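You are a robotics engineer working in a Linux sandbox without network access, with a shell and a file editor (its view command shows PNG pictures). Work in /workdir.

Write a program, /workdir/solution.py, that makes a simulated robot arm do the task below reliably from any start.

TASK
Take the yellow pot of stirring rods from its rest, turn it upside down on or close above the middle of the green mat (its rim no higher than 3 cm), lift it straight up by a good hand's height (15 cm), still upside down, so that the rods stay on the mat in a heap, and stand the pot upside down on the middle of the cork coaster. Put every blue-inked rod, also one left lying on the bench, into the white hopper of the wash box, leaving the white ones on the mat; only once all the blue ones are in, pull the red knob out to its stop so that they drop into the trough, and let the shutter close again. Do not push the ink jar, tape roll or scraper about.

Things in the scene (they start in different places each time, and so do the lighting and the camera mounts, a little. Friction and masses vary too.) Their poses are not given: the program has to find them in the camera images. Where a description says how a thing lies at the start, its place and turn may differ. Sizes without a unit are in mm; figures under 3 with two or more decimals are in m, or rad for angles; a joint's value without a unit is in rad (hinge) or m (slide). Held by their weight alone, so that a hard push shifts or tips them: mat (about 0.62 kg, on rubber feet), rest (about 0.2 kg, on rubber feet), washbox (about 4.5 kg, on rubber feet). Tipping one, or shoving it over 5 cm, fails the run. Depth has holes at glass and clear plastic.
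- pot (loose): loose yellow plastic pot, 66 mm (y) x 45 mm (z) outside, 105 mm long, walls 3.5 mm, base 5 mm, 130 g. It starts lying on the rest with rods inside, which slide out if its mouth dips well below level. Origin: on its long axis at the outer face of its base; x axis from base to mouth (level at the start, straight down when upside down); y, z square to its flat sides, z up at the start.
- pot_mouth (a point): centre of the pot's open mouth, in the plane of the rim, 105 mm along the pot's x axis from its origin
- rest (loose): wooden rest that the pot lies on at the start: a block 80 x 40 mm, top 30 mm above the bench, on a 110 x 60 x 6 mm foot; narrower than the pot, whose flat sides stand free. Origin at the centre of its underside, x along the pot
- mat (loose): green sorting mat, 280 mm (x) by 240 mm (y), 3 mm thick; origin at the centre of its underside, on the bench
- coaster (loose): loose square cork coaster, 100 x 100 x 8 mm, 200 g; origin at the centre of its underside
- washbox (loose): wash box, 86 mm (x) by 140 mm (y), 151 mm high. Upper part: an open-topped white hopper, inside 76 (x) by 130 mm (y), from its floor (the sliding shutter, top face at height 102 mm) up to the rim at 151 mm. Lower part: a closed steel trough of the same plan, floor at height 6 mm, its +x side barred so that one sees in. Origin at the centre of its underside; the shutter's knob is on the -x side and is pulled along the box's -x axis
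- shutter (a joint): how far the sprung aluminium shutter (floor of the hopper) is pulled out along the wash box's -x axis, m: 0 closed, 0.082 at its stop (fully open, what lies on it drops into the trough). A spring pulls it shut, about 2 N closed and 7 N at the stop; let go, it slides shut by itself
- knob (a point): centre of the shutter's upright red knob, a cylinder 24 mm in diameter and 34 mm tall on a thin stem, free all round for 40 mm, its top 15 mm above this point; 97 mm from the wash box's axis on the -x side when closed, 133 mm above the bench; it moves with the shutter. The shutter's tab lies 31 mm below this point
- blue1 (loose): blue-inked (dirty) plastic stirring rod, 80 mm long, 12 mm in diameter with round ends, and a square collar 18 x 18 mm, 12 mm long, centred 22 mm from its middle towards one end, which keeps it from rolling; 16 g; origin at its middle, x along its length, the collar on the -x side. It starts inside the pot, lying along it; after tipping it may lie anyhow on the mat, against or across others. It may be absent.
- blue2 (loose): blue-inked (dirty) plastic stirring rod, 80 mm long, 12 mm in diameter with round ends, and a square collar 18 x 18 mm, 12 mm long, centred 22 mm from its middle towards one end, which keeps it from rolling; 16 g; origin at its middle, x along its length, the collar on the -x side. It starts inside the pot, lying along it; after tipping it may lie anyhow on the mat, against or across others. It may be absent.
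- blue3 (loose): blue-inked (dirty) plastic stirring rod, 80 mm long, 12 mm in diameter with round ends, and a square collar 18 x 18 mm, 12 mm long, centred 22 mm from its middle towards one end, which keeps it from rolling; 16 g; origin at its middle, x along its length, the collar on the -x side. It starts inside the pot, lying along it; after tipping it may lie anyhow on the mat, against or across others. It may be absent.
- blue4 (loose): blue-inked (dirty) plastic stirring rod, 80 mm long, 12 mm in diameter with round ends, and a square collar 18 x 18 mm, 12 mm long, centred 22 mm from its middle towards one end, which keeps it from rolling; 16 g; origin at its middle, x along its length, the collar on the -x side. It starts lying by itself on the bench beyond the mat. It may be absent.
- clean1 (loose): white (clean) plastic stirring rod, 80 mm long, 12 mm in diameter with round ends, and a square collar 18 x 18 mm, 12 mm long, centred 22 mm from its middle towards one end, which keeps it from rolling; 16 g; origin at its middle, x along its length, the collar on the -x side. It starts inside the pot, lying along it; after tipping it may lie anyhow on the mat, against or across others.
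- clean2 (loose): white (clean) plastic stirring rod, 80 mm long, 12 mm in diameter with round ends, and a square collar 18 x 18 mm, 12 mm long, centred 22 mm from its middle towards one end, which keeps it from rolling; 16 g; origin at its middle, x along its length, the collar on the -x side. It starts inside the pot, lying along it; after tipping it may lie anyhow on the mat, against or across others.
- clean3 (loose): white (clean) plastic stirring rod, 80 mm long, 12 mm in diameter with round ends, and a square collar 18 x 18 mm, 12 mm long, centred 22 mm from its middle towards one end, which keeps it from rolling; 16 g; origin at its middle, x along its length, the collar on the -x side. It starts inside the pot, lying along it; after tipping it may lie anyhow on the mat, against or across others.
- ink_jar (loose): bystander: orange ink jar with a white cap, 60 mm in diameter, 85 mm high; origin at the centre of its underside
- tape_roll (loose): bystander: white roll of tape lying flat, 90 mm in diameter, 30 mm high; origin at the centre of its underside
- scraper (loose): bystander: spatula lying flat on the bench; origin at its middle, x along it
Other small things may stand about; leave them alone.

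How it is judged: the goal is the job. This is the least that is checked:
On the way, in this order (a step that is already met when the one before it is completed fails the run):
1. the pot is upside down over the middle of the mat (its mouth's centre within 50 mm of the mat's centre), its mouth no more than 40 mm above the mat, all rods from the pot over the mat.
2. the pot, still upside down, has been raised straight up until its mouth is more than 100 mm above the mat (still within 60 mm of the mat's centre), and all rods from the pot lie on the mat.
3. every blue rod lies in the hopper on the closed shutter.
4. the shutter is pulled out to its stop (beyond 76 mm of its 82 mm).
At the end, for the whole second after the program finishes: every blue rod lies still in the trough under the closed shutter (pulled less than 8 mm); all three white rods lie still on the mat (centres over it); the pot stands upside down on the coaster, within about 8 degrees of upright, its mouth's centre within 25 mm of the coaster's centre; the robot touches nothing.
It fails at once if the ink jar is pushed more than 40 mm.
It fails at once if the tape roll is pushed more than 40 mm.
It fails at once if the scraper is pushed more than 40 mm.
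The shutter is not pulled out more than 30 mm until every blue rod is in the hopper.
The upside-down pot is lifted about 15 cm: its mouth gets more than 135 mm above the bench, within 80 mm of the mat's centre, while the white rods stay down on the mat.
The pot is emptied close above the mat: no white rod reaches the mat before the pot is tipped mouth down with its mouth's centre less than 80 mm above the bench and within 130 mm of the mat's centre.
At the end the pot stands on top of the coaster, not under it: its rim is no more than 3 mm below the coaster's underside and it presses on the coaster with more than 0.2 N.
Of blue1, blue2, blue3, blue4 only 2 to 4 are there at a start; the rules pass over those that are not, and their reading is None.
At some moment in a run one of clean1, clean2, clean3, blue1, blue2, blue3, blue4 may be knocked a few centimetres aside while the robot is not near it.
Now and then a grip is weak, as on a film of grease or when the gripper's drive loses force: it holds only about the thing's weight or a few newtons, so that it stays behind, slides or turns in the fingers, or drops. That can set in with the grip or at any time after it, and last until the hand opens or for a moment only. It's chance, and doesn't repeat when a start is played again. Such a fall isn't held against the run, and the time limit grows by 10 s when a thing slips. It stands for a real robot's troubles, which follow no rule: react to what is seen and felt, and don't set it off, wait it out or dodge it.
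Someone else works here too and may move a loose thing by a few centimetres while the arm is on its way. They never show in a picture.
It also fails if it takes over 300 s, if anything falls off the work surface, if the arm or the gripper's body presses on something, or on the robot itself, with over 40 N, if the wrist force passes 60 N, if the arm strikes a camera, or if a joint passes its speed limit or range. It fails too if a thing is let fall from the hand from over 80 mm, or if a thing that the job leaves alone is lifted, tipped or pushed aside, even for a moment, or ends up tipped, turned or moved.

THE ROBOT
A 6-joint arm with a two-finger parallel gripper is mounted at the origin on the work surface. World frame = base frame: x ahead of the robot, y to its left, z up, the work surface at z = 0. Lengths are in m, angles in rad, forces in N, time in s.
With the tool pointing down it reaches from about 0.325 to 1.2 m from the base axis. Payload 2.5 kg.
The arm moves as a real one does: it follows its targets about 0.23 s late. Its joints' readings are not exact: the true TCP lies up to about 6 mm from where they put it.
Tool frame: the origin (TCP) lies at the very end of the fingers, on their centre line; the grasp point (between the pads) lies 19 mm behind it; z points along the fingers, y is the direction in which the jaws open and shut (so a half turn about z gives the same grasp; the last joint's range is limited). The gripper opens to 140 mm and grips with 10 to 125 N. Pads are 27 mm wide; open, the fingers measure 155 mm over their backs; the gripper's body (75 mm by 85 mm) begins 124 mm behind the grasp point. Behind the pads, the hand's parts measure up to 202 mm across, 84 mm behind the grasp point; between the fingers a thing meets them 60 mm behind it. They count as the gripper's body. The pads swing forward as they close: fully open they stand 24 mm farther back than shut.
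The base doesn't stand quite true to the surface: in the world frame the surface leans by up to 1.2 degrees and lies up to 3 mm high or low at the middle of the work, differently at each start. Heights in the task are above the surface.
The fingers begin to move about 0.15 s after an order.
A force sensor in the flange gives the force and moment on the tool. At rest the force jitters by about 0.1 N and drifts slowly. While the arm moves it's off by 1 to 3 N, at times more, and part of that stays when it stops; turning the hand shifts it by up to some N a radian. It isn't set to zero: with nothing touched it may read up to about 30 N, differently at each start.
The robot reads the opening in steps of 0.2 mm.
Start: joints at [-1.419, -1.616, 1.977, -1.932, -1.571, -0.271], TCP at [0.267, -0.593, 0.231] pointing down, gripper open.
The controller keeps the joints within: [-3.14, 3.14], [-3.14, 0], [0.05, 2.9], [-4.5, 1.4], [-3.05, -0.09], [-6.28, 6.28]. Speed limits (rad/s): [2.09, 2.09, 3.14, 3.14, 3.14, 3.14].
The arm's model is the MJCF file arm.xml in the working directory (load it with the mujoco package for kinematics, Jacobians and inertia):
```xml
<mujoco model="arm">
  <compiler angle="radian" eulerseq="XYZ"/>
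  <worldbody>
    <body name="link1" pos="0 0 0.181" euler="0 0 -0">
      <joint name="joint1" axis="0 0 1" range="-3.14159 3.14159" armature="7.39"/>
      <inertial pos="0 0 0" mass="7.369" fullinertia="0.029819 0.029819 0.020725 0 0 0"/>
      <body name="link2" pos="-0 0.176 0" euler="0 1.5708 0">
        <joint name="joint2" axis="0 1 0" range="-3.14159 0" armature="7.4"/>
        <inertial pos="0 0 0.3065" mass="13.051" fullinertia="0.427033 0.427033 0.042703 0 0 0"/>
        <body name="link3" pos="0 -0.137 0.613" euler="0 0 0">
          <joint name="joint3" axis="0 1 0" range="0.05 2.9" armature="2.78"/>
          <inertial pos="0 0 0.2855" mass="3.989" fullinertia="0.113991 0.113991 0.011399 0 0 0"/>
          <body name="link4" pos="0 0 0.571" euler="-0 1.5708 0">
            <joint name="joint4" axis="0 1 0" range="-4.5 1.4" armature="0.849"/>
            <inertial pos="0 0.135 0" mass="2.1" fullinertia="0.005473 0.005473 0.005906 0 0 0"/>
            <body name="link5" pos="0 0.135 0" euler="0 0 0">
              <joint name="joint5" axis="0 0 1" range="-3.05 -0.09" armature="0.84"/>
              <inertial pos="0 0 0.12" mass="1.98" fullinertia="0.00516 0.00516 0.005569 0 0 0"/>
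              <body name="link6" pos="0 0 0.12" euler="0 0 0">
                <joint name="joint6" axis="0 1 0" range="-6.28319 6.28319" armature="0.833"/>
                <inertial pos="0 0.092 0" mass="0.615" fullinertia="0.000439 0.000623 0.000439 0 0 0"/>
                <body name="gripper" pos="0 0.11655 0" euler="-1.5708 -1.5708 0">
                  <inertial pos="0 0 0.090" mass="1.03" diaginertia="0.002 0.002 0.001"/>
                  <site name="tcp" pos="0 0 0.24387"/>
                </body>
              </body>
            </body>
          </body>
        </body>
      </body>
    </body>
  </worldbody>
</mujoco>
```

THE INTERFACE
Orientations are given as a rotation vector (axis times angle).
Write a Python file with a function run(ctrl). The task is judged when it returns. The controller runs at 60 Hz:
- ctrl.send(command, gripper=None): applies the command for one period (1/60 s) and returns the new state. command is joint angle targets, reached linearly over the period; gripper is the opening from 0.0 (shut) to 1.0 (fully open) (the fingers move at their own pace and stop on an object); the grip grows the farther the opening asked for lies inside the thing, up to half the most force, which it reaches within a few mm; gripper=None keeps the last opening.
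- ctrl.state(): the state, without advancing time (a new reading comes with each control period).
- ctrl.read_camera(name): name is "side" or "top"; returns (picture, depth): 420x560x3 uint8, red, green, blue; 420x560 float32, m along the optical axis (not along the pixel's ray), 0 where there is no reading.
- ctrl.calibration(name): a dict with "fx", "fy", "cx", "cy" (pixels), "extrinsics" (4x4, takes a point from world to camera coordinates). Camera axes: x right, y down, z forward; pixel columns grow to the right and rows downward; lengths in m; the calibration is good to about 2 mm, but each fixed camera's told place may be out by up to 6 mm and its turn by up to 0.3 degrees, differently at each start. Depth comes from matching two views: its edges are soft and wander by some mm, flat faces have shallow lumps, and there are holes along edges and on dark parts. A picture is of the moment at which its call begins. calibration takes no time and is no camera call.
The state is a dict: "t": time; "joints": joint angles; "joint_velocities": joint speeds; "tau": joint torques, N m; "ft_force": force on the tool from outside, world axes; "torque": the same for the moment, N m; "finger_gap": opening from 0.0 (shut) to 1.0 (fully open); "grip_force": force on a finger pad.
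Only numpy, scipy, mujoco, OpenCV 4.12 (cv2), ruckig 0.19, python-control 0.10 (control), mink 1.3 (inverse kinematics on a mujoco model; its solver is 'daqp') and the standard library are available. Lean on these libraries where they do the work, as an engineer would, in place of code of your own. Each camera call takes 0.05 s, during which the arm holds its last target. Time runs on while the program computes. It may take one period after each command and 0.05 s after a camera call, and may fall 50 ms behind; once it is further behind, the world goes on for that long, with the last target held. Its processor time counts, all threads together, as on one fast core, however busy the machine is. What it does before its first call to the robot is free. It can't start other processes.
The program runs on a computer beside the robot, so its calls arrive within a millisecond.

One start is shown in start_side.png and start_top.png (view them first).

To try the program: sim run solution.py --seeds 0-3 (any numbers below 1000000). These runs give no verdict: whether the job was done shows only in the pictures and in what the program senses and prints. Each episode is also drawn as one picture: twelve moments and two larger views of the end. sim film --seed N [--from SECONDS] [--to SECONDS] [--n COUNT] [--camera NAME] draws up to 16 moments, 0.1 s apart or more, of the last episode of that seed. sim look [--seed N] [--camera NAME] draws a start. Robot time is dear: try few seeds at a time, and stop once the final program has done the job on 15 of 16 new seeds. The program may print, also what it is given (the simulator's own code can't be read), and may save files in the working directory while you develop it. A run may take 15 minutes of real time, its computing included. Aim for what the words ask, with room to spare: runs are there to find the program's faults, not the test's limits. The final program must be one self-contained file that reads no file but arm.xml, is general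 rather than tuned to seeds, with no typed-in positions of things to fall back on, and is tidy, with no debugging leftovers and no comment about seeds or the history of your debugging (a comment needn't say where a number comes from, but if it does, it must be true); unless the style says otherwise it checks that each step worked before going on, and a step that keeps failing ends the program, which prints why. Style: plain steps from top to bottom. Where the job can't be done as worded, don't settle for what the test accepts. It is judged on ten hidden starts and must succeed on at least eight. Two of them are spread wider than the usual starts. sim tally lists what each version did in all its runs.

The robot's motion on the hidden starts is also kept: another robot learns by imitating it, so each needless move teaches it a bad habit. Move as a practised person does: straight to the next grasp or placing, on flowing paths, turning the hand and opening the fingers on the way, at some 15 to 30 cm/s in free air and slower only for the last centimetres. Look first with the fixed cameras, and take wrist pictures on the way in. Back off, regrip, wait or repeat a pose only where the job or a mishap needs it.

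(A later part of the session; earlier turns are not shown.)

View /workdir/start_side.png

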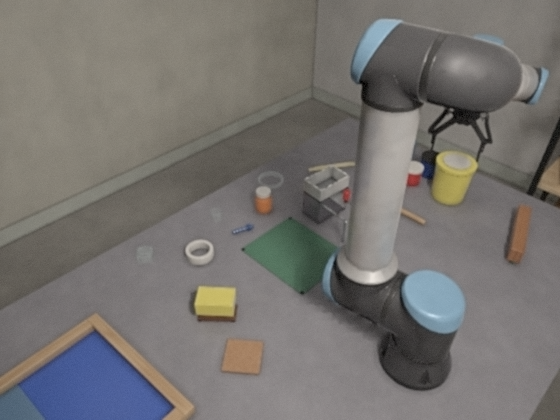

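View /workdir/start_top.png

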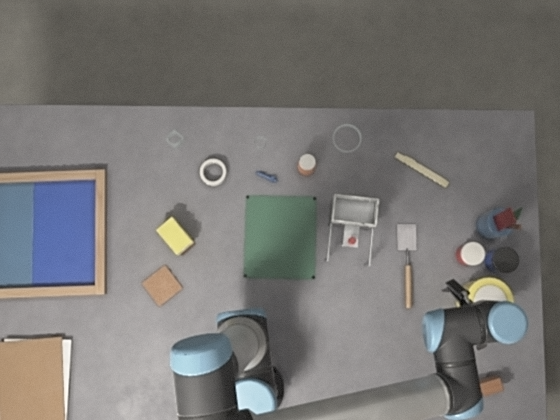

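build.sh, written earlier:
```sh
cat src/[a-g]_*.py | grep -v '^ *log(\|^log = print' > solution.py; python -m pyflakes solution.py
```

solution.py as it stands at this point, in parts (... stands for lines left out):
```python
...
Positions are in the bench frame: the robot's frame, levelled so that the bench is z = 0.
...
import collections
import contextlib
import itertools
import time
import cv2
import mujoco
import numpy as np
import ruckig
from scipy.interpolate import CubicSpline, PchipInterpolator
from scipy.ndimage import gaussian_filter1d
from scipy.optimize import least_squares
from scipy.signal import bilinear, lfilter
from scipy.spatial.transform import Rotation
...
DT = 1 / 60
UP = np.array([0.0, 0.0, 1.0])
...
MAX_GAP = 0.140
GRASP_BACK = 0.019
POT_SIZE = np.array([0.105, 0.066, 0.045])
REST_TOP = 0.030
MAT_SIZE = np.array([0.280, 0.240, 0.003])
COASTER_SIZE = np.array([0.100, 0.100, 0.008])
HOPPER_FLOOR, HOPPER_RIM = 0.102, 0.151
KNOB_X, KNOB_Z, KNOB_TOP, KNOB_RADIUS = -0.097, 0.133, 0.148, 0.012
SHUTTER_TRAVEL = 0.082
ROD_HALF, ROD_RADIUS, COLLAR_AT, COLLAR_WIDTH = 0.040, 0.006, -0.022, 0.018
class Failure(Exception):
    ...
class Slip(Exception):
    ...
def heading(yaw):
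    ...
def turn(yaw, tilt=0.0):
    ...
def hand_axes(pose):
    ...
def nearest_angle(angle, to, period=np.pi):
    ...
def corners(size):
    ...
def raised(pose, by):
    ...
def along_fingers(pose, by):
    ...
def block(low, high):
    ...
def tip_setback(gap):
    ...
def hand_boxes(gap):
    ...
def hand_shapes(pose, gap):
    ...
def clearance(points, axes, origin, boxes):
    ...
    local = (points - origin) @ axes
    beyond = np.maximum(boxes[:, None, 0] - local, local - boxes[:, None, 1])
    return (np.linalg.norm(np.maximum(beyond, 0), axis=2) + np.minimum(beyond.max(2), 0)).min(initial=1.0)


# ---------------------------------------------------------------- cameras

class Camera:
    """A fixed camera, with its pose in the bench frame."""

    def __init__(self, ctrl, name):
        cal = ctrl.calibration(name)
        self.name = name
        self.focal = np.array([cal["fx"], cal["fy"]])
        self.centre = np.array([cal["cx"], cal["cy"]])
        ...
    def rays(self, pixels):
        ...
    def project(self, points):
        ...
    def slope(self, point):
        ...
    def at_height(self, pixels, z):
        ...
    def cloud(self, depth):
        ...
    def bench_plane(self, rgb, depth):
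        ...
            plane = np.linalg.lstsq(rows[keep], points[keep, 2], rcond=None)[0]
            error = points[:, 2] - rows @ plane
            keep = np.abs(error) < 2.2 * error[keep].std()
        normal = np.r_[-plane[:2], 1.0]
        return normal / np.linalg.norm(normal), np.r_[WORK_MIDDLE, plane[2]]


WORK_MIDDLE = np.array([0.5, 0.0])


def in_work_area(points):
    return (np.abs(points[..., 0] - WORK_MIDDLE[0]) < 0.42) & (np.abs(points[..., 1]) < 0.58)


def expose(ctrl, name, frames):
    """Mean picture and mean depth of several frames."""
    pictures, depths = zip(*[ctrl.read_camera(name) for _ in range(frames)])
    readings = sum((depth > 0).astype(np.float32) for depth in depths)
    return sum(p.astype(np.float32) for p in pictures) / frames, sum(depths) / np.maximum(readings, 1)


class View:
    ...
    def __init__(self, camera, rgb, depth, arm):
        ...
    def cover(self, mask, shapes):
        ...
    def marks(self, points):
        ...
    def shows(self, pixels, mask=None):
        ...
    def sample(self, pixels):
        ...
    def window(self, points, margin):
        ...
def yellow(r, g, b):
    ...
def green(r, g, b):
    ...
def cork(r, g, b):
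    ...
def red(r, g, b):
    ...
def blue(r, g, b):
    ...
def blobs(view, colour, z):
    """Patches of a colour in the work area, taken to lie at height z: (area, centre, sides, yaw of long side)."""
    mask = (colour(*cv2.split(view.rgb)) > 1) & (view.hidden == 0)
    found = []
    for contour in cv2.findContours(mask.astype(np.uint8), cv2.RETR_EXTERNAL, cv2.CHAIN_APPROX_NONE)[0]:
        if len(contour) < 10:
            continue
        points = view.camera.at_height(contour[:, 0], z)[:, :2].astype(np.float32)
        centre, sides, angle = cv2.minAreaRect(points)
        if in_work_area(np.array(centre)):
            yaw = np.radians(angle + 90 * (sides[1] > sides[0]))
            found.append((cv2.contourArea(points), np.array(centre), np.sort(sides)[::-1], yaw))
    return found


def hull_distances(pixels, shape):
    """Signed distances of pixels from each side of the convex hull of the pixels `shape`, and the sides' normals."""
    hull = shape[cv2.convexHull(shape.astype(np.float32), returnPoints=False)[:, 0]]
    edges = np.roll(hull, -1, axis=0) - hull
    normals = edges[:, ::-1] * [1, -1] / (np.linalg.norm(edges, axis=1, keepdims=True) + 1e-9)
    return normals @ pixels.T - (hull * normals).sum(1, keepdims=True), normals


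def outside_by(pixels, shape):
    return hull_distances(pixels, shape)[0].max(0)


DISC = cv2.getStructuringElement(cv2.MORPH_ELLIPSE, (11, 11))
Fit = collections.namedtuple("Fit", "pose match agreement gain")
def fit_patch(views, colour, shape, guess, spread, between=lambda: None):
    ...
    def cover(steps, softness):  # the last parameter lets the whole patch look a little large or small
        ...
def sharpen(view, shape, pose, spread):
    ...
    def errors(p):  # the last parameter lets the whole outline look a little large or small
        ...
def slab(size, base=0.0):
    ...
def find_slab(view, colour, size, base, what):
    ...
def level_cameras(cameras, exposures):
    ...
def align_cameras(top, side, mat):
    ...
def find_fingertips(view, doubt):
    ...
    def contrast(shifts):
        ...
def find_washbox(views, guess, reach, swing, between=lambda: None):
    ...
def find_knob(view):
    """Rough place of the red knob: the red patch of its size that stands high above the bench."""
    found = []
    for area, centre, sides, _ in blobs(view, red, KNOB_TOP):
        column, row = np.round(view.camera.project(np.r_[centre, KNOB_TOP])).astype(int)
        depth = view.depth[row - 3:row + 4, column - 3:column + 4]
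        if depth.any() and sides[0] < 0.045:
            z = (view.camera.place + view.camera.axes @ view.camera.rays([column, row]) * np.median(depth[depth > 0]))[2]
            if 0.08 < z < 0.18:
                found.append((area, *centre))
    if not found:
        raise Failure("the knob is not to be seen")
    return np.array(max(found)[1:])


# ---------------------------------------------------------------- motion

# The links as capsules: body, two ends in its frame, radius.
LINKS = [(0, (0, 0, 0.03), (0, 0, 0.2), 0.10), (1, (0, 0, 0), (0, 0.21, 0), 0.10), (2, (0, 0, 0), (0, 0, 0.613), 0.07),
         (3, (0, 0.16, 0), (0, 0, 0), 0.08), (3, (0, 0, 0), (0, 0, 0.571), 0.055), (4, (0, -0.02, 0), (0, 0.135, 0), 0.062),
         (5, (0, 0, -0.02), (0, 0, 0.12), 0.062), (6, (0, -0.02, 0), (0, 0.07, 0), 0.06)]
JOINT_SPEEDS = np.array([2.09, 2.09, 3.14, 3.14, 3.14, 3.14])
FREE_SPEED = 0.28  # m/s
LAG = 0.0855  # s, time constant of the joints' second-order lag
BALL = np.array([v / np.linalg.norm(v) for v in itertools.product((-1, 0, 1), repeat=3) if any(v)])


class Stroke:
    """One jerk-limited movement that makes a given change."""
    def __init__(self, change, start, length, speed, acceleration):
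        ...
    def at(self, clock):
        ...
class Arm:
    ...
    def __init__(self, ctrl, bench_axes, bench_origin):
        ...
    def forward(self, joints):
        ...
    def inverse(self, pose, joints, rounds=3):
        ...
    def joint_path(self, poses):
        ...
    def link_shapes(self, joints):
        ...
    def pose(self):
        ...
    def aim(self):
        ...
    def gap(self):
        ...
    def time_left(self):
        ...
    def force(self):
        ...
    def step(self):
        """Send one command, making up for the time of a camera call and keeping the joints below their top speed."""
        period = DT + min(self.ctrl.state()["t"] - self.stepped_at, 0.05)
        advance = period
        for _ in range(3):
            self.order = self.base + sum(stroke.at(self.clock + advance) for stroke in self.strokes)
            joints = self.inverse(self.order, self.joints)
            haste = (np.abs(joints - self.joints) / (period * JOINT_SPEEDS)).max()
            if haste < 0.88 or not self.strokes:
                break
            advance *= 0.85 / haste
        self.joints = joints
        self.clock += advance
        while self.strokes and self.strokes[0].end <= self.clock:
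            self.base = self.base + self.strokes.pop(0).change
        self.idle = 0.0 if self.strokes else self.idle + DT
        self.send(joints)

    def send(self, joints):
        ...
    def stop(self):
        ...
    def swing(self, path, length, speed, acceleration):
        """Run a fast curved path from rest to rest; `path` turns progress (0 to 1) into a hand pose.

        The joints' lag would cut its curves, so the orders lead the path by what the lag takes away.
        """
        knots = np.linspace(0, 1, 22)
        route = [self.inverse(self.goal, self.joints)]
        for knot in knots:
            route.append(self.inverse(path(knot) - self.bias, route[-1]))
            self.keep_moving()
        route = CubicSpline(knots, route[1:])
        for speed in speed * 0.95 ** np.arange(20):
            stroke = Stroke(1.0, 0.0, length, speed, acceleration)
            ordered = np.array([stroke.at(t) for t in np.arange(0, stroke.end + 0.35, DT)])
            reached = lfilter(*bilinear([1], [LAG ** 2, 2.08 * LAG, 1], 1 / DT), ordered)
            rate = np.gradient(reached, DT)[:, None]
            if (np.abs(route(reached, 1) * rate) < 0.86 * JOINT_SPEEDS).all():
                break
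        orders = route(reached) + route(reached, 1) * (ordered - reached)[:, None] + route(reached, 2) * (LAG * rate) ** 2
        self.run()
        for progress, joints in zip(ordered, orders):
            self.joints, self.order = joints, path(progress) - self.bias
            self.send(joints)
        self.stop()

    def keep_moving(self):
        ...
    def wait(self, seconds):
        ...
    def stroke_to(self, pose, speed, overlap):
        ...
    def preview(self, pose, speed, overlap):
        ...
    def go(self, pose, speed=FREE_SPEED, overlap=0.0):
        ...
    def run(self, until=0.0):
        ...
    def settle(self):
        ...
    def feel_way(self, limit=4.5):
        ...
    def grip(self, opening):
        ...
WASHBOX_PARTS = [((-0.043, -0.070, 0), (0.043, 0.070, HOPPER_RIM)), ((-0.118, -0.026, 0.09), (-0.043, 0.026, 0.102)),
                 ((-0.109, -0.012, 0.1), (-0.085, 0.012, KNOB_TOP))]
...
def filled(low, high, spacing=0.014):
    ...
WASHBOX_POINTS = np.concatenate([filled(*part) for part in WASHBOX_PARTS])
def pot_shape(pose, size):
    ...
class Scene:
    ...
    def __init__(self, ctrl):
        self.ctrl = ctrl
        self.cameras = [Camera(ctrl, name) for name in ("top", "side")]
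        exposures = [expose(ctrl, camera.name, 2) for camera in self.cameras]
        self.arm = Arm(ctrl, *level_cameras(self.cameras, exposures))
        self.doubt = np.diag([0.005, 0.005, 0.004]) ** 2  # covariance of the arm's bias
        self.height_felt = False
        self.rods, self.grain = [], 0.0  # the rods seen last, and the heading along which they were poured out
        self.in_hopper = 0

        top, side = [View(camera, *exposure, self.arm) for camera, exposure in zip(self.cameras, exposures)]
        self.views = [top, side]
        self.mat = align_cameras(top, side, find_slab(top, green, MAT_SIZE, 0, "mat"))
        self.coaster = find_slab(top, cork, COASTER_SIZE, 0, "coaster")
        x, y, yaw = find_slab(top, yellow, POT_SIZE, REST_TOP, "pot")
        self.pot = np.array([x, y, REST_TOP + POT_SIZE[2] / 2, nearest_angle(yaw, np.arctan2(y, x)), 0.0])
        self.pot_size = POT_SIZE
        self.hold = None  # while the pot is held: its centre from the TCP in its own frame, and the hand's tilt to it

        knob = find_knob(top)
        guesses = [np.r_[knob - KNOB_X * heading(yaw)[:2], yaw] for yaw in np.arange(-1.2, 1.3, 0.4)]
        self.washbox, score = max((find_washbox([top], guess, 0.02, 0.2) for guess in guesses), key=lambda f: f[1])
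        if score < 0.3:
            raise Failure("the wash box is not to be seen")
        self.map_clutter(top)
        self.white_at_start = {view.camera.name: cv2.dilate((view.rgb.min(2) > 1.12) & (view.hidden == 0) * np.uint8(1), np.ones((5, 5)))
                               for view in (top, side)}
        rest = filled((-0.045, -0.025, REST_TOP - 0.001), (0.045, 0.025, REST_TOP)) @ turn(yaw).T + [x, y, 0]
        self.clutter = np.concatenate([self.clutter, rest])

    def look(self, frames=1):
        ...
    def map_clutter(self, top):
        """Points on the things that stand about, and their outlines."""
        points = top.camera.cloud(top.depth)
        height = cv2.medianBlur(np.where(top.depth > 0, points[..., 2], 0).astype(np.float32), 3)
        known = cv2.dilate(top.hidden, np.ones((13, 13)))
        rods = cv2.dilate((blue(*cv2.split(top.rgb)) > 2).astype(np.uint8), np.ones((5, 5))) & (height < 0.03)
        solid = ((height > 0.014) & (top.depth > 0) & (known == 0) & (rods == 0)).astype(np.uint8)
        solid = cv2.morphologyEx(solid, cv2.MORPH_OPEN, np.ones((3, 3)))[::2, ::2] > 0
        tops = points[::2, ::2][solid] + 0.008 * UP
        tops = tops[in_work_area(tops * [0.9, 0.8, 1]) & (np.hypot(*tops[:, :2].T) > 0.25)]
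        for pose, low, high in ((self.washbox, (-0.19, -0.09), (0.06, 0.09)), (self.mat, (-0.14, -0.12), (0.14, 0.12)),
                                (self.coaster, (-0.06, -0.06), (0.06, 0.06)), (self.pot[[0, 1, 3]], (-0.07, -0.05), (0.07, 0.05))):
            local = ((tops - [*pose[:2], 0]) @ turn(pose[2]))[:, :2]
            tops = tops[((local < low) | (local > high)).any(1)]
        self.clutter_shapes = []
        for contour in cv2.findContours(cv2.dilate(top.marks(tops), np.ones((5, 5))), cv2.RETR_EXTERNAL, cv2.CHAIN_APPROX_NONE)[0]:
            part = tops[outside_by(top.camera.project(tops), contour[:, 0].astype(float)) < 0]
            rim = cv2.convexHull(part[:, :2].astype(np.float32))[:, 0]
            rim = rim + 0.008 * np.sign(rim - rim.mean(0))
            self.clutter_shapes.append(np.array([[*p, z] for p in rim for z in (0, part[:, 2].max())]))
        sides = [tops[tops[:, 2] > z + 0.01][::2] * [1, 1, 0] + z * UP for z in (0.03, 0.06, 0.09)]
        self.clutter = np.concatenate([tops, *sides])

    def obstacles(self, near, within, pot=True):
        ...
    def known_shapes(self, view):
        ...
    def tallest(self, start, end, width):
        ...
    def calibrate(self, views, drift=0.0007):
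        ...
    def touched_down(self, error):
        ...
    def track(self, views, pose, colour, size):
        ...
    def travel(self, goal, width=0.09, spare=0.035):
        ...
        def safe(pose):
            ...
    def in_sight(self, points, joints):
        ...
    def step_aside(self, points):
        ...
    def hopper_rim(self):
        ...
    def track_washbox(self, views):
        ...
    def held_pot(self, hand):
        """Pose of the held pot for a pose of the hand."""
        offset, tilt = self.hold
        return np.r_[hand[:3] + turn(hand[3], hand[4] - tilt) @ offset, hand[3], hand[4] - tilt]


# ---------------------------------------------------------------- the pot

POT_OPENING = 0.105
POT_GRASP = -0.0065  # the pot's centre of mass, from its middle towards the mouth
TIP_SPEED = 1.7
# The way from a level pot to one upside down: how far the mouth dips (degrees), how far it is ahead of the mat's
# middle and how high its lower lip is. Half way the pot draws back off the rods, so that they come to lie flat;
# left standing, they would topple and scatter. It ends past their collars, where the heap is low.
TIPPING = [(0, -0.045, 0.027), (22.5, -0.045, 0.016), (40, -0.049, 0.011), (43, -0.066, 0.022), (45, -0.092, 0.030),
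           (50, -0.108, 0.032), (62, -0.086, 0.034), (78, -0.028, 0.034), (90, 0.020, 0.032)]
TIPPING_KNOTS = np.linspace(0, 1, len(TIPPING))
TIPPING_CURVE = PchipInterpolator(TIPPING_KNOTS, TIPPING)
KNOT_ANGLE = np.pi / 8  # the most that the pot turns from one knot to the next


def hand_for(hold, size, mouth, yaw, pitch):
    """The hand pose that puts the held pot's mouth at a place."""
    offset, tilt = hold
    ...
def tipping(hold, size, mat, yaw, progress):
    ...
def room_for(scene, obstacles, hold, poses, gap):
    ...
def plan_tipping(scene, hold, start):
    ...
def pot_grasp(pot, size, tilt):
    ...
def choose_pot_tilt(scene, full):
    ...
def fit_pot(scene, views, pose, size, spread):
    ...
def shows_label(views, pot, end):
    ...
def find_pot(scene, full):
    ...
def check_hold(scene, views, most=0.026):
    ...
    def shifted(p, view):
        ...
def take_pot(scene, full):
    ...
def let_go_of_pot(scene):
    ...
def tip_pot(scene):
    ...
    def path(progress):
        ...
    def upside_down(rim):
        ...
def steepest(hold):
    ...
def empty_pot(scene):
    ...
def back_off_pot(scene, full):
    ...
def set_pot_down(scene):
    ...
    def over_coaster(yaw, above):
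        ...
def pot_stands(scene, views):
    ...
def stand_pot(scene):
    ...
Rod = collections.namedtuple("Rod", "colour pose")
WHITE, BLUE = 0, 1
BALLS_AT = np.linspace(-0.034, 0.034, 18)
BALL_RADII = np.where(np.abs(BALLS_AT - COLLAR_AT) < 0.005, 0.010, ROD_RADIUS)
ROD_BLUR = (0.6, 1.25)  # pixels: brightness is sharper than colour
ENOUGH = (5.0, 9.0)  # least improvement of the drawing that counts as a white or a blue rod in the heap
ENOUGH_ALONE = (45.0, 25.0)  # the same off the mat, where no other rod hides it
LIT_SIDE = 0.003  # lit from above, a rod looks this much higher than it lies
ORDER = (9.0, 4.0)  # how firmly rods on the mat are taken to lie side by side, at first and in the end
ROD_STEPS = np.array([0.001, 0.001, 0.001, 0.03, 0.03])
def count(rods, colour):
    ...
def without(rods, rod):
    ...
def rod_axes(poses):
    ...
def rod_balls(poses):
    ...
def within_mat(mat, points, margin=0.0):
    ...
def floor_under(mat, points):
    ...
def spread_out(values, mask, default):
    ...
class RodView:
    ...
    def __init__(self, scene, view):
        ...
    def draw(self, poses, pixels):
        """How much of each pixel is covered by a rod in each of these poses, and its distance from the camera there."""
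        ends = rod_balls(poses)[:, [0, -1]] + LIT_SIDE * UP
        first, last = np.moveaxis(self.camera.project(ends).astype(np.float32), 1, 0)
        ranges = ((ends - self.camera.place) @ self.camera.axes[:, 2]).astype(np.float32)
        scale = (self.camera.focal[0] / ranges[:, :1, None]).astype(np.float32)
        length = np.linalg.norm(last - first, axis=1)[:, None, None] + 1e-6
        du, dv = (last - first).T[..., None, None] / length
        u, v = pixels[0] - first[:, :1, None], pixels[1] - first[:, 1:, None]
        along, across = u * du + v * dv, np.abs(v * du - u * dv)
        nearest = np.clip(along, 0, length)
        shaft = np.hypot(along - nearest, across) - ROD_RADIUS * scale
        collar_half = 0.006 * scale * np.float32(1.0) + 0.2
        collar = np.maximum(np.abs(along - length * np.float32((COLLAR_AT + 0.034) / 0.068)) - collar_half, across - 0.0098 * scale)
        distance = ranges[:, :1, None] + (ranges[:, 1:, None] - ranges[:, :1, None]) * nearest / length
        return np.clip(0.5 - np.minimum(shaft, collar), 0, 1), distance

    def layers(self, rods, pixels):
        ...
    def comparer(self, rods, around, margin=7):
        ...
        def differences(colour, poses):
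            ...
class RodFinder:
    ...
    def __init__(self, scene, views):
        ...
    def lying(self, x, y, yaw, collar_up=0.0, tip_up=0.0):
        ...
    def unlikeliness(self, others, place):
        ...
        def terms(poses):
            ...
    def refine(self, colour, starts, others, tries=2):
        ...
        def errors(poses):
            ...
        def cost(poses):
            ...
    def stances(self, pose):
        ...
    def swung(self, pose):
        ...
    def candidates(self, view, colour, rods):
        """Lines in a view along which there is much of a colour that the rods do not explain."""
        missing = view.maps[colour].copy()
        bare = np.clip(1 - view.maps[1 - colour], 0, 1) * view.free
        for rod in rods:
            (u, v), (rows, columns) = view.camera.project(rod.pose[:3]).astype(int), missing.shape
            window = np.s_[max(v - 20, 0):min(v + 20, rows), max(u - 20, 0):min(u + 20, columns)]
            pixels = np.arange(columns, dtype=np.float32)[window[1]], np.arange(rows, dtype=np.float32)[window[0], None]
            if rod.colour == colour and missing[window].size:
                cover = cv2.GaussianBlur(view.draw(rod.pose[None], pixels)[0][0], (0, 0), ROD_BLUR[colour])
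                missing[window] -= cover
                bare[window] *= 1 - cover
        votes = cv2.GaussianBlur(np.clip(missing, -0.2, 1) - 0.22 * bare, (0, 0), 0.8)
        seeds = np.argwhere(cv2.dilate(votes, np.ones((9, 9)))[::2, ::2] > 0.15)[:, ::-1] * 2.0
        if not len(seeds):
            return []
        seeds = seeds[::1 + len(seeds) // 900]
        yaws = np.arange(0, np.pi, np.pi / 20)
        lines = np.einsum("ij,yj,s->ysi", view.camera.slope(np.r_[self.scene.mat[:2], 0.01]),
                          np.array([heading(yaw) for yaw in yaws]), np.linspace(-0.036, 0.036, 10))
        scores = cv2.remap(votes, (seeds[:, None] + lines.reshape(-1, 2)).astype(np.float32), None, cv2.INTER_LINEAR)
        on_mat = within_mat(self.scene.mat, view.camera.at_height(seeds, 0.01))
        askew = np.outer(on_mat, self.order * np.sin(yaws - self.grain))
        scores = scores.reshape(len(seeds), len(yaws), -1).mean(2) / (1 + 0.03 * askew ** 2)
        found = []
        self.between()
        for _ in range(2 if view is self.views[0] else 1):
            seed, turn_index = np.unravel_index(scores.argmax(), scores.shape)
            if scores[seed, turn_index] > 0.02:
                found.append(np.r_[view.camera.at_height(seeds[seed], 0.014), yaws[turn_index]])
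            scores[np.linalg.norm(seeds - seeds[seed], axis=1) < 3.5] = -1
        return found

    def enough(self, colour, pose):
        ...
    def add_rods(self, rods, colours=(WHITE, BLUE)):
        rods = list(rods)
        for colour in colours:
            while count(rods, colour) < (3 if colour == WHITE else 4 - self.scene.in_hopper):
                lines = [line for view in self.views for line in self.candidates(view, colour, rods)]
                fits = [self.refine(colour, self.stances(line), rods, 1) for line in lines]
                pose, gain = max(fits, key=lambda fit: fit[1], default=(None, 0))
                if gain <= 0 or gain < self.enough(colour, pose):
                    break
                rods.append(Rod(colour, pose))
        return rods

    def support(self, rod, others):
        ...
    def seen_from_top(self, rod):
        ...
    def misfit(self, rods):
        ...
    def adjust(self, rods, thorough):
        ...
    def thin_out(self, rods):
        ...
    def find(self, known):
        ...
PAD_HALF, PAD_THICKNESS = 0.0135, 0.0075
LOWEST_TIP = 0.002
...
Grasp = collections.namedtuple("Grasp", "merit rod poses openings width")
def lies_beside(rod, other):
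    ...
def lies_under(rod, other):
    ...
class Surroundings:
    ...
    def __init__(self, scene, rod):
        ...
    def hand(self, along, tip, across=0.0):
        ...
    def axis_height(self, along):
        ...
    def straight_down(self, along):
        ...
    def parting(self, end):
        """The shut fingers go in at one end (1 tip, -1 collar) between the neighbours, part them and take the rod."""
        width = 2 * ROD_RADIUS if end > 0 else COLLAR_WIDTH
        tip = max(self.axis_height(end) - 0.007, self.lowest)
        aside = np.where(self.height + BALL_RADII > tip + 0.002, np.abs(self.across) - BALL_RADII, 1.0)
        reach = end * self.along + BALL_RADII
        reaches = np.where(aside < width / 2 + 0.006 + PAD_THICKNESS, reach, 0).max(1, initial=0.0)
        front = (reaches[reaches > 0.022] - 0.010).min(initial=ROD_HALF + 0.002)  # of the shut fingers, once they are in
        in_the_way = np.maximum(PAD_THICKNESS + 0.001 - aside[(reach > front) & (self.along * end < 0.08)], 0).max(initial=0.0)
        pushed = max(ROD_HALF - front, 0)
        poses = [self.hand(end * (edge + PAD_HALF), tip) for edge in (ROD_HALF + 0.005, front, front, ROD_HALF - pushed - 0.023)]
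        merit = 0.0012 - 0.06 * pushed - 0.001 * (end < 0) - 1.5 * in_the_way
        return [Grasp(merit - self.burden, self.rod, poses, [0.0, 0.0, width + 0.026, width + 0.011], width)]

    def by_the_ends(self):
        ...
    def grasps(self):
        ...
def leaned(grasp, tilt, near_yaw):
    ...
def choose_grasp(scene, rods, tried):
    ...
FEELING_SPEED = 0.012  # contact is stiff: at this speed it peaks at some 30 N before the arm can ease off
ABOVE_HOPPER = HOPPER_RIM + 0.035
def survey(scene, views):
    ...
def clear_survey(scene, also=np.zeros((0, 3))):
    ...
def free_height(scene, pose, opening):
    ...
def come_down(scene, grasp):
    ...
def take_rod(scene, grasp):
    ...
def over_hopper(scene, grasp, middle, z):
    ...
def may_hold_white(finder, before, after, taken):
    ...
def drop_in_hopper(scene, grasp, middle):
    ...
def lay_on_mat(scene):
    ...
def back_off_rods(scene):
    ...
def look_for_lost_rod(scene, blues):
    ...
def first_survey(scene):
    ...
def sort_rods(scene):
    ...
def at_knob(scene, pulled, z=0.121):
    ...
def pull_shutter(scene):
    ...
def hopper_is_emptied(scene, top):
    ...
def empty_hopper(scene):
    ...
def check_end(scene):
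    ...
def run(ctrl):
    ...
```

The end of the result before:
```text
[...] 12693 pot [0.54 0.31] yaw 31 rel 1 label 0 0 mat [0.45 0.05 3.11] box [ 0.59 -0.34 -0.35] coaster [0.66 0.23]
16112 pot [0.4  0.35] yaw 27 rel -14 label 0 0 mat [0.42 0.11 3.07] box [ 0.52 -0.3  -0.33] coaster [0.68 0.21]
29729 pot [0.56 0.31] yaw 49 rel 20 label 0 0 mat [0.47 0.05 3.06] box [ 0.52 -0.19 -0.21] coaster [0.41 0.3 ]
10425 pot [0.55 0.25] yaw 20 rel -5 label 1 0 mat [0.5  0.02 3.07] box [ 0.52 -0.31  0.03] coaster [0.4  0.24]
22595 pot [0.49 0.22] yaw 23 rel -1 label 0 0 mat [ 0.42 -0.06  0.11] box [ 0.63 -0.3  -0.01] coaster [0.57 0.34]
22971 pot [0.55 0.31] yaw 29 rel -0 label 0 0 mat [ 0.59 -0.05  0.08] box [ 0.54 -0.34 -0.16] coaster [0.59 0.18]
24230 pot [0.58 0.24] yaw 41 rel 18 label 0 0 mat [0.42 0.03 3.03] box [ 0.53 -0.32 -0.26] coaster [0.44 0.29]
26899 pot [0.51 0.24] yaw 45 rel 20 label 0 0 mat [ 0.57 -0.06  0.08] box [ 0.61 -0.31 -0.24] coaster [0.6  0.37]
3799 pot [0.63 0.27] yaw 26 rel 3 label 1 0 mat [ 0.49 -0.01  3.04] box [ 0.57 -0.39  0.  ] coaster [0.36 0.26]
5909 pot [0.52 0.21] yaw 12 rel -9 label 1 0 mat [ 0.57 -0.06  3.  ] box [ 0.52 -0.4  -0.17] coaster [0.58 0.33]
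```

```bash
cd /workdir && cat ed.py; awk 'length>120{print FILENAME":"FNR": "$0}' src/[a-g]_*.py | grep -v ': *log('; sed -n 228,268p src/b_cam.py
```

```text
def edit(p,*pairs):
    s=open(p).read()
    for a,b in pairs:
        if isinstance(a,tuple):
            i=s.index(a[0]); j=s.index(a[1],i) if a[1] else len(s); s=s[:i]+b+s[j:]
        else:
            assert s.count(a)==1,(p,a,s.count(a)); s=s.replace(a,b)
    open(p,'w').write(s)
src/b_cam.py:191:         distance = np.concatenate([outside_by(pixels, view.camera.project(shape(pose, view))) for view, pixels, _ in patches])
src/b_cam.py:199:     return Fit(guess + steps[:-1] * spread, after @ member / (after.sum() + 10), after @ votes, (after - before) @ votes)
src/b_cam.py:205:     edge = np.concatenate([np.linspace(a, b, int(np.linalg.norm(b - a)))[3:-3] for a, b in zip(hull, np.roll(hull, 1, 0))])
src/b_cam.py:339:             z = (view.camera.place + view.camera.axes @ view.camera.rays([column, row]) * np.median(depth[depth > 0]))[2]
src/c_arm.py:7:          (3, (0, 0.16, 0), (0, 0, 0), 0.08), (3, (0, 0, 0), (0, 0, 0.571), 0.055), (4, (0, -0.02, 0), (0, 0.135, 0), 0.062),
src/c_arm.py:81:             if missed > 0.003 or wrist < 0.25 or not (0.4 < joints[2] < 2.78 and -2.8 < joints[4] < -0.35 and abs(joints[5]) < 6):
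src/c_arm.py:171:         orders = route(reached) + route(reached, 1) * (ordered - reached)[:, None] + route(reached, 2) * (LAG * rate) ** 2
src/d_scene.py:14:     points = np.array(list(itertools.product(*[np.linspace(a, b, 2 + int((b - a) / spacing)) for a, b in zip(low, high)])))
src/d_scene.py:54:         self.white_at_start = {view.camera.name: cv2.dilate((view.rgb.min(2) > 1.12) & (view.hidden == 0) * np.uint8(1), np.ones((5, 5)))
src/d_scene.py:82:                                 (self.coaster, (-0.06, -0.06), (0.06, 0.06)), (self.pot[[0, 1, 3]], (-0.07, -0.05), (0.07, 0.05))):
src/d_scene.py:86:         for contour in cv2.findContours(cv2.dilate(top.marks(tops), np.ones((5, 5))), cv2.RETR_EXTERNAL, cv2.CHAIN_APPROX_NONE)[0]:
src/d_scene.py:162:                 overlap = next((o for o in (0.9, 0.7, 0.55, 0.4) if all(map(safe, arm.preview(way, FREE_SPEED, o)))), 0.25)
src/e_pot.py:125:     """Make sure that the pot is still in the hand, and take note if it has slid or turned; returns how far it seems off."""
src/f_a_rods.py:5: # A rod's pose is (x, y, z, yaw, pitch) of its middle, heading away from the collar. As an obstacle it is a row of balls.
src/f_a_rods.py:72:         light = cv2.GaussianBlur(np.minimum(g / shade / np.where(mat, mat_g, 1), 0.8), (0, 0), 1.2)  # a heap shades itself
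src/f_a_rods.py:76:         whiteness *= np.clip(2.5 - 3 * blueness, 0, 1) * np.maximum(mat, by_mat > scene.white_at_start[view.camera.name])
src/f_a_rods.py:92:         collar = np.maximum(np.abs(along - length * np.float32((COLLAR_AT + 0.034) / 0.068)) - collar_half, across - 0.0098 * scale)
src/f_a_rods.py:103:                 distances[rod.colour] = np.where(cover > 0, np.minimum(distances[rod.colour], distance), distances[rod.colour])
src/f_a_rods.py:116:         blurs = [[gaussian_filter1d(np.eye(n, dtype=np.float32), s, mode="nearest") for n in free.shape] for s in ROD_BLUR]
src/f_a_rods.py:125:             seen = white * (1 - blue * blue_in_front) * (veil if colour == WHITE else 1), blue * (1 - white * (1 - blue_in_front))
src/f_a_rods.py:160:                                    np.maximum(0.012 - apart, 0) / 0.003, self.order * np.sin(askew), 2.4 * np.sin(askew / 2)], axis=1)
src/f_a_rods.py:200:         return [np.r_[pose[:2] + pivot * (heading(pose[3]) - heading(pose[3] + swing))[:2], pose[2], pose[3] + swing, pose[4]]
src/f_grasp.py:23:     """The other rods as balls, measured along and across one rod, and the grasps with upright fingers that they allow."""
src/f_grasp.py:50:             sideways = np.maximum(side * self.across - (half + spares[:, None, None] + PAD_THICKNESS), -side * self.across)
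src/f_grasp.py:69:         front = (reaches[reaches > 0.022] - 0.010).min(initial=ROD_HALF + 0.002)  # of the shut fingers, once they are in
src/f_grasp.py:70:         in_the_way = np.maximum(PAD_THICKNESS + 0.001 - aside[(reach > front) & (self.along * end < 0.08)], 0).max(initial=0.0)
src/f_grasp.py:72:         poses = [self.hand(end * (edge + PAD_HALF), tip) for edge in (ROD_HALF + 0.005, front, front, ROD_HALF - pushed - 0.023)]
src/f_grasp.py:91:     shift = 0.0175 * np.sin(tilt) * heading(yaw) + PAD_HALF * np.sin(abs(tilt)) * UP  # keeps the pads' low corner on the rod
src/g_job.py:95:         arm.go(arm.aim + [0, 0, 0.05, 0, -0.6 * np.sign(middle)], 0.15)  # its free end dips, so what lies on it slides off
src/g_job.py:148:     taken = np.concatenate([rod_balls(rod.pose) for rod in scene.rods] + [scene.obstacles(scene.mat, 0.3), [np.ones(3)]])
def find_slab(view, colour, size, base, what):
    """Search the whole work area for a box of known colour and size."""
    found = [b for b in blobs(view, colour, base + size[2]) if b[0] > 0.5 * size[0] * size[1]]
    if found:
        _, centre, sides, yaw = min(found, key=lambda b: np.abs(b[2] - size[:2]).sum())
        pose, match, *_ = fit_patch([view], colour, slab(size, base), [*centre, yaw], [0.02, 0.02, 0.3])
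        if match > 0.7:
            return sharpen(view, slab(size, base), pose, np.array([0.005, 0.005, 0.05]))
    raise Failure(f"the {what} is not to be seen")


def level_cameras(cameras, exposures):
    """Move the cameras into the bench frame; returns its axes and origin in the robot's frame.

    Depth shows well how the bench leans but has an error of scale, so it has little say in the bench's height.
    """
    planes = [camera.bench_plane(*exposure) for camera, exposure in zip(cameras, exposures)]
    normal, middle = np.mean(planes, axis=0)
    axes = Rotation.align_vectors([normal], [UP])[0].as_matrix()
    origin = middle * [1, 1, 0.2] - axes @ np.r_[WORK_MIDDLE, 0.0]
    for camera, (own_normal, own_middle) in zip(cameras, planes):
        height = (camera.place - own_middle * [1, 1, 0.2]) @ own_normal
        camera.depth_scale = float(height / ((camera.place - own_middle) @ own_normal))
        camera.axes = axes.T @ Rotation.align_vectors([normal], [own_normal])[0].as_matrix() @ camera.axes
        camera.place = np.r_[(axes.T @ (camera.place - origin))[:2], height]
    return axes, origin


def align_cameras(top, side, mat):
    """Slide the two cameras along the bench until they agree on the mat; returns the mat's pose."""
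    spread = np.array([0.01, 0.01, 0.001])
    seen = sharpen(side, slab(MAT_SIZE), fit_patch([side], green, slab(MAT_SIZE), mat, spread)[0], spread)
    agreed = (mat + seen) / 2
    for camera, own in ((top.camera, mat), (side.camera, seen)):
        spin = turn(agreed[2] - own[2])
        camera.axes = spin @ camera.axes
        camera.place = spin @ (camera.place - [*own[:2], 0]) + [*agreed[:2], 0]
    return agreed


def find_fingertips(view, doubt):
```

```bash
cd /workdir && cat > e99.py <<'E'
from ed import edit
edit('src/b_cam.py',
("""        distance = np.concatenate([outside_by(pixels, view.camera.project(shape(pose, view))) for view, pixels, _ in patches])
""","""        distance = np.concatenate([outside_by(pixels, view.camera.project(shape(pose, view)))
                                   for view, pixels, _ in patches])
"""),
("""    return Fit(guess + steps[:-1] * spread, after @ member / (after.sum() + 10), after @ votes, (after - before) @ votes)
""","""    match = after @ member / (after.sum() + 10)
    return Fit(guess + steps[:-1] * spread, match, after @ votes, (after - before) @ votes)
"""),
("""    edge = np.concatenate([np.linspace(a, b, int(np.linalg.norm(b - a)))[3:-3] for a, b in zip(hull, np.roll(hull, 1, 0))])
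""","""    sides = zip(hull, np.roll(hull, 1, axis=0))
    edge = np.concatenate([np.linspace(a, b, int(np.linalg.norm(b - a)))[3:-3] for a, b in sides])
"""),
("""            z = (view.camera.place + view.camera.axes @ view.camera.rays([column, row]) * np.median(depth[depth > 0]))[2]
            if 0.08 < z < 0.18:
""","""            ray = view.camera.axes @ view.camera.rays([column, row])
            if 0.08 < view.camera.place[2] + ray[2] * np.median(depth[depth > 0]) < 0.18:
"""),
("""WORK_MIDDLE = np.array([0.5, 0.0])


def in_work_area(points):
    return (np.abs(points[..., 0] - WORK_MIDDLE[0]) < 0.42) & (np.abs(points[..., 1]) < 0.58)


""",""),
("""class Camera:
""","""WORK_MIDDLE = np.array([0.5, 0.0])  # of the part of the bench that is searched
DISC = cv2.getStructuringElement(cv2.MORPH_ELLIPSE, (11, 11))
Fit = collections.namedtuple("Fit", "pose match agreement gain")


def in_work_area(points):
    return (np.abs(points[..., 0] - WORK_MIDDLE[0]) < 0.42) & (np.abs(points[..., 1]) < 0.58)


class Camera:
"""),
("""[0].max(0)


DISC = cv2.getStructuringElement(cv2.MORPH_ELLIPSE, (11, 11))


Fit = collections.namedtuple("Fit", "pose match agreement gain")
""","""[0].max(0)
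"""),
("""def hull_distances(""","""def outlines(mask):
    contours, _ = cv2.findContours(mask.astype(np.uint8), cv2.RETR_EXTERNAL, cv2.CHAIN_APPROX_NONE)
    return [contour[:, 0] for contour in contours]


def hull_distances("""),
("""    for contour in cv2.findContours(mask.astype(np.uint8), cv2.RETR_EXTERNAL, cv2.CHAIN_APPROX_NONE)[0]:
        if len(contour) < 10:
            continue
        points = view.camera.at_height(contour[:, 0], z)""","""    for outline in outlines(mask):
        if len(outline) < 10:
            continue
        points = view.camera.at_height(outline, z)"""),
)
edit('src/c_arm.py',
(("LINKS = [","JOINT_SPEEDS"),"""LINKS = [(0, (0, 0, 0.03), (0, 0, 0.2), 0.10), (1, (0, 0, 0), (0, 0.21, 0), 0.10),
         (2, (0, 0, 0), (0, 0, 0.613), 0.07), (3, (0, 0.16, 0), (0, 0, 0), 0.08),
         (3, (0, 0, 0), (0, 0, 0.571), 0.055), (4, (0, -0.02, 0), (0, 0.135, 0), 0.062),
         (5, (0, 0, -0.02), (0, 0, 0.12), 0.062), (6, (0, -0.02, 0), (0, 0.07, 0), 0.06)]
"""),
("""            if missed > 0.003 or wrist < 0.25 or not (0.4 < joints[2] < 2.78 and -2.8 < joints[4] < -0.35 and abs(joints[5]) < 6):
""","""            in_range = 0.4 < joints[2] < 2.78 and -2.8 < joints[4] < -0.35 and abs(joints[5]) < 6
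            if missed > 0.003 or wrist < 0.25 or not in_range:
"""),
("""        orders = route(reached) + route(reached, 1) * (ordered - reached)[:, None] + route(reached, 2) * (LAG * rate) ** 2
""","""        lead = route(reached, 1) * (ordered - reached)[:, None] + route(reached, 2) * (LAG * rate) ** 2
"""),
("zip(ordered, orders)","zip(ordered, route(reached) + lead)"),
)
edit('src/d_scene.py',
("""    points = np.array(list(itertools.product(*[np.linspace(a, b, 2 + int((b - a) / spacing)) for a, b in zip(low, high)])))
""","""    ticks = [np.linspace(a, b, 2 + int((b - a) / spacing)) for a, b in zip(low, high)]
    points = np.array(list(itertools.product(*ticks)))
"""),
(("        self.white_at_start = {","        rest = filled"),"""        self.white_at_start = {}  # by camera; these pixels are never taken for a white rod off the mat
        for view in self.views:
            white = (view.rgb.min(2) > 1.12) & (view.hidden == 0)
            self.white_at_start[view.camera.name] = cv2.dilate(white.astype(np.uint8), np.ones((5, 5)))
"""),
(("        for pose, low, high in ((self.washbox","            local = "),"""        footprints = [(self.washbox, (-0.19, -0.09), (0.06, 0.09)), (self.mat, (-0.14, -0.12), (0.14, 0.12)),
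                      (self.coaster, (-0.06, -0.06), (0.06, 0.06)), (self.pot[[0, 1, 3]], (-0.07, -0.05), (0.07, 0.05))]
        for pose, low, high in footprints:
"""),
("""        for contour in cv2.findContours(cv2.dilate(top.marks(tops), np.ones((5, 5))), cv2.RETR_EXTERNAL, cv2.CHAIN_APPROX_NONE)[0]:
            part = tops[outside_by(top.camera.project(tops), contour[:, 0].astype(float)) < 0]
""","""        for outline in outlines(cv2.dilate(top.marks(tops), np.ones((5, 5)))):
            part = tops[outside_by(top.camera.project(tops), outline.astype(float)) < 0]
"""),
("""                overlap = next((o for o in (0.9, 0.7, 0.55, 0.4) if all(map(safe, arm.preview(way, FREE_SPEED, o)))), 0.25)
                arm.go(way, overlap=overlap)
""","""                overlaps = (o for o in (0.9, 0.7, 0.55, 0.4) if all(map(safe, arm.preview(way, FREE_SPEED, o))))
                arm.go(way, overlap=next(overlaps, 0.25))
"""),
)
edit('src/e_pot.py',
('''"""Make sure that the pot is still in the hand, and take note if it has slid or turned; returns how far it seems off."""''',
 '''"""Make sure that the pot is still held, and take note if it has slid or turned; returns how far it seems off."""'''),
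(("# left standing, they","TIPPING_KNOTS"),"""# left standing, they would topple and scatter. It ends over their thin ends, where the heap is lowest.
TIPPING = [(0, -0.065, 0.027), (22.5, -0.065, 0.016), (40, -0.069, 0.011), (43, -0.086, 0.022), (45, -0.112, 0.030),
           (50, -0.126, 0.032), (62, -0.101, 0.035), (78, -0.039, 0.035), (90, 0.020, 0.032)]
"""),
("TIP_SPEED = 1.7\n","TIP_SPEED = 1.7  # rad/s\n"),
)
edit('src/f_a_rods.py',
("# A rod's pose is (x, y, z, yaw, pitch) of its middle, heading away from the collar. As an obstacle it is a row of balls.",
 "# A rod's pose is (x, y, z, yaw, pitch) of its middle, heading away from the collar. Its shape is a row of balls."),
("""        light = cv2.GaussianBlur(np.minimum(g / shade / np.where(mat, mat_g, 1), 0.8), (0, 0), 1.2)  # a heap shades itself
""","""        light = np.minimum(g / shade / np.where(mat, mat_g, 1), 0.8)  # a heap shades itself
        light = cv2.GaussianBlur(light, (0, 0), 1.2)
"""),
("""        whiteness *= np.clip(2.5 - 3 * blueness, 0, 1) * np.maximum(mat, by_mat > scene.white_at_start[view.camera.name])
""","""        may_be_white = (mat > 0) | ((by_mat > 0) & (scene.white_at_start[view.camera.name] == 0))
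        whiteness *= np.clip(2.5 - 3 * blueness, 0, 1) * may_be_white
"""),
(("        collar_half = 0.006","        distance = ranges"),"""        from_collar = np.abs(along - length * np.float32((COLLAR_AT + 0.034) / 0.068))
        collar = np.maximum(from_collar - 0.006 * scale - 0.2, across - 0.0098 * scale)
"""),
("""                distances[rod.colour] = np.where(cover > 0, np.minimum(distances[rod.colour], distance), distances[rod.colour])
""","""                np.minimum(distances[rod.colour], distance, out=distances[rod.colour], where=cover > 0)
"""),
("""        blurs = [[gaussian_filter1d(np.eye(n, dtype=np.float32), s, mode="nearest") for n in free.shape] for s in ROD_BLUR]
""","""        blurs = [[gaussian_filter1d(np.eye(n, dtype=np.float32), blur, mode="nearest") for n in free.shape]
                 for blur in ROD_BLUR]
"""),
("""            seen = white * (1 - blue * blue_in_front) * (veil if colour == WHITE else 1), blue * (1 - white * (1 - blue_in_front))
""","""            seen = (white * (1 - blue * blue_in_front) * (veil if colour == WHITE else 1),
                    blue * (1 - white * (1 - blue_in_front)))
"""),
("""                                   np.maximum(0.012 - apart, 0) / 0.003, self.order * np.sin(askew), 2.4 * np.sin(askew / 2)], axis=1)
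""","""                                   np.maximum(0.012 - apart, 0) / 0.003,
                                   self.order * np.sin(askew), 2.4 * np.sin(askew / 2)], axis=1)
"""),
("""        return [np.r_[pose[:2] + pivot * (heading(pose[3]) - heading(pose[3] + swing))[:2], pose[2], pose[3] + swing, pose[4]]
""","""        return [pose + [*(pivot * (heading(pose[3]) - heading(pose[3] + swing))), swing, 0]
"""),
("if gain <= 0 or gain <","if pose is None or gain <"),
("""        seeds = np.argwhere""","""        spots = np.argwhere"""),
)
s=open('src/f_a_rods.py').read().replace('seeds','spots').replace('seed,','spot,').replace('[seed]','[spot]'); open('src/f_a_rods.py','w').write(s)
edit('src/f_grasp.py',
('''"""The other rods as balls, measured along and across one rod, and the grasps with upright fingers that they allow."""''',
 '''"""The other rods as balls, measured along and across one rod, and the upright grasps that they allow."""'''),
("""            sideways = np.maximum(side * self.across - (half + spares[:, None, None] + PAD_THICKNESS), -side * self.across)
""","""            outward = side * self.across
            sideways = np.maximum(outward - (half + spares[:, None, None] + PAD_THICKNESS), -outward)
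"""),
(("        front = (reaches[","        merit = 0.0012"),"""        front = (reaches[reaches > 0.022] - 0.010).min(initial=ROD_HALF + 0.002)  # of the fingers, once they are in
        passed = (reach > front) & (self.along * end < 0.08)
        in_the_way = (PAD_THICKNESS + 0.001 - aside[passed]).max(initial=0.0)
        pushed = max(ROD_HALF - front, 0)
        edges = ROD_HALF + 0.005, front, front, ROD_HALF - pushed - 0.023
        poses = [self.hand(end * (edge + PAD_HALF), tip) for edge in edges]
"""),
("""    shift = 0.0175 * np.sin(tilt) * heading(yaw) + PAD_HALF * np.sin(abs(tilt)) * UP  # keeps the pads' low corner on the rod
""","""    # The shift keeps the pads' low corner on the rod.
    shift = 0.0175 * np.sin(tilt) * heading(yaw) + PAD_HALF * np.sin(abs(tilt)) * UP
"""),
)
edit('src/g_job.py',
("""        arm.go(arm.aim + [0, 0, 0.05, 0, -0.6 * np.sign(middle)], 0.15)  # its free end dips, so what lies on it slides off
""","""        dip = -0.6 * np.sign(middle)  # of its free end, so that what lies on it slides off
        arm.go(arm.aim + [0, 0, 0.05, 0, dip], 0.15)
"""),
("""    taken = np.concatenate([rod_balls(rod.pose) for rod in scene.rods] + [scene.obstacles(scene.mat, 0.3), [np.ones(3)]])
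""","""    taken = np.concatenate([scene.obstacles(scene.mat, 2.0), *(rod_balls(rod.pose) for rod in scene.rods)])
"""),
)
E
cp -r src src_v14 && python e99.py && sh build.sh; awk 'length>120' solution.py; grep -n -i 'seed\|log(' solution.py; cat tb.py | head -30
```

```text
427:        light = np.log(view.rgb.min(2) + 0.1)
import lib; from mkb import *
for a in sys.argv[1:]: exec(a,lib.__dict__)
ims=[]; tot=0; T=[]
for name,sc,V in bench():
    t=time.process_time(); F=RodFinder(sc,V); rods=F.find([]); T.append(time.process_time()-t); m=F.misfit(rods); tot+=m
    on=[r.pose[:2] for r in rods if within_mat(sc.mat,r.pose)]
    o=show_rods(V[:1],rods,np.r_[np.median(on,0),.01],22,6)[0]; cv2.putText(o,'%s %d/%d %.0f'%(name[1:],sum(r.colour for r in rods),sum(1-r.colour for r in rods),m),(2,14),0,.45,(255,255,255),1); ims.append(o)
print(tot/len(T),np.mean(T),max(T)); grid(ims[:28],7); grid(ims[28:],7,'pics/b.png')
```

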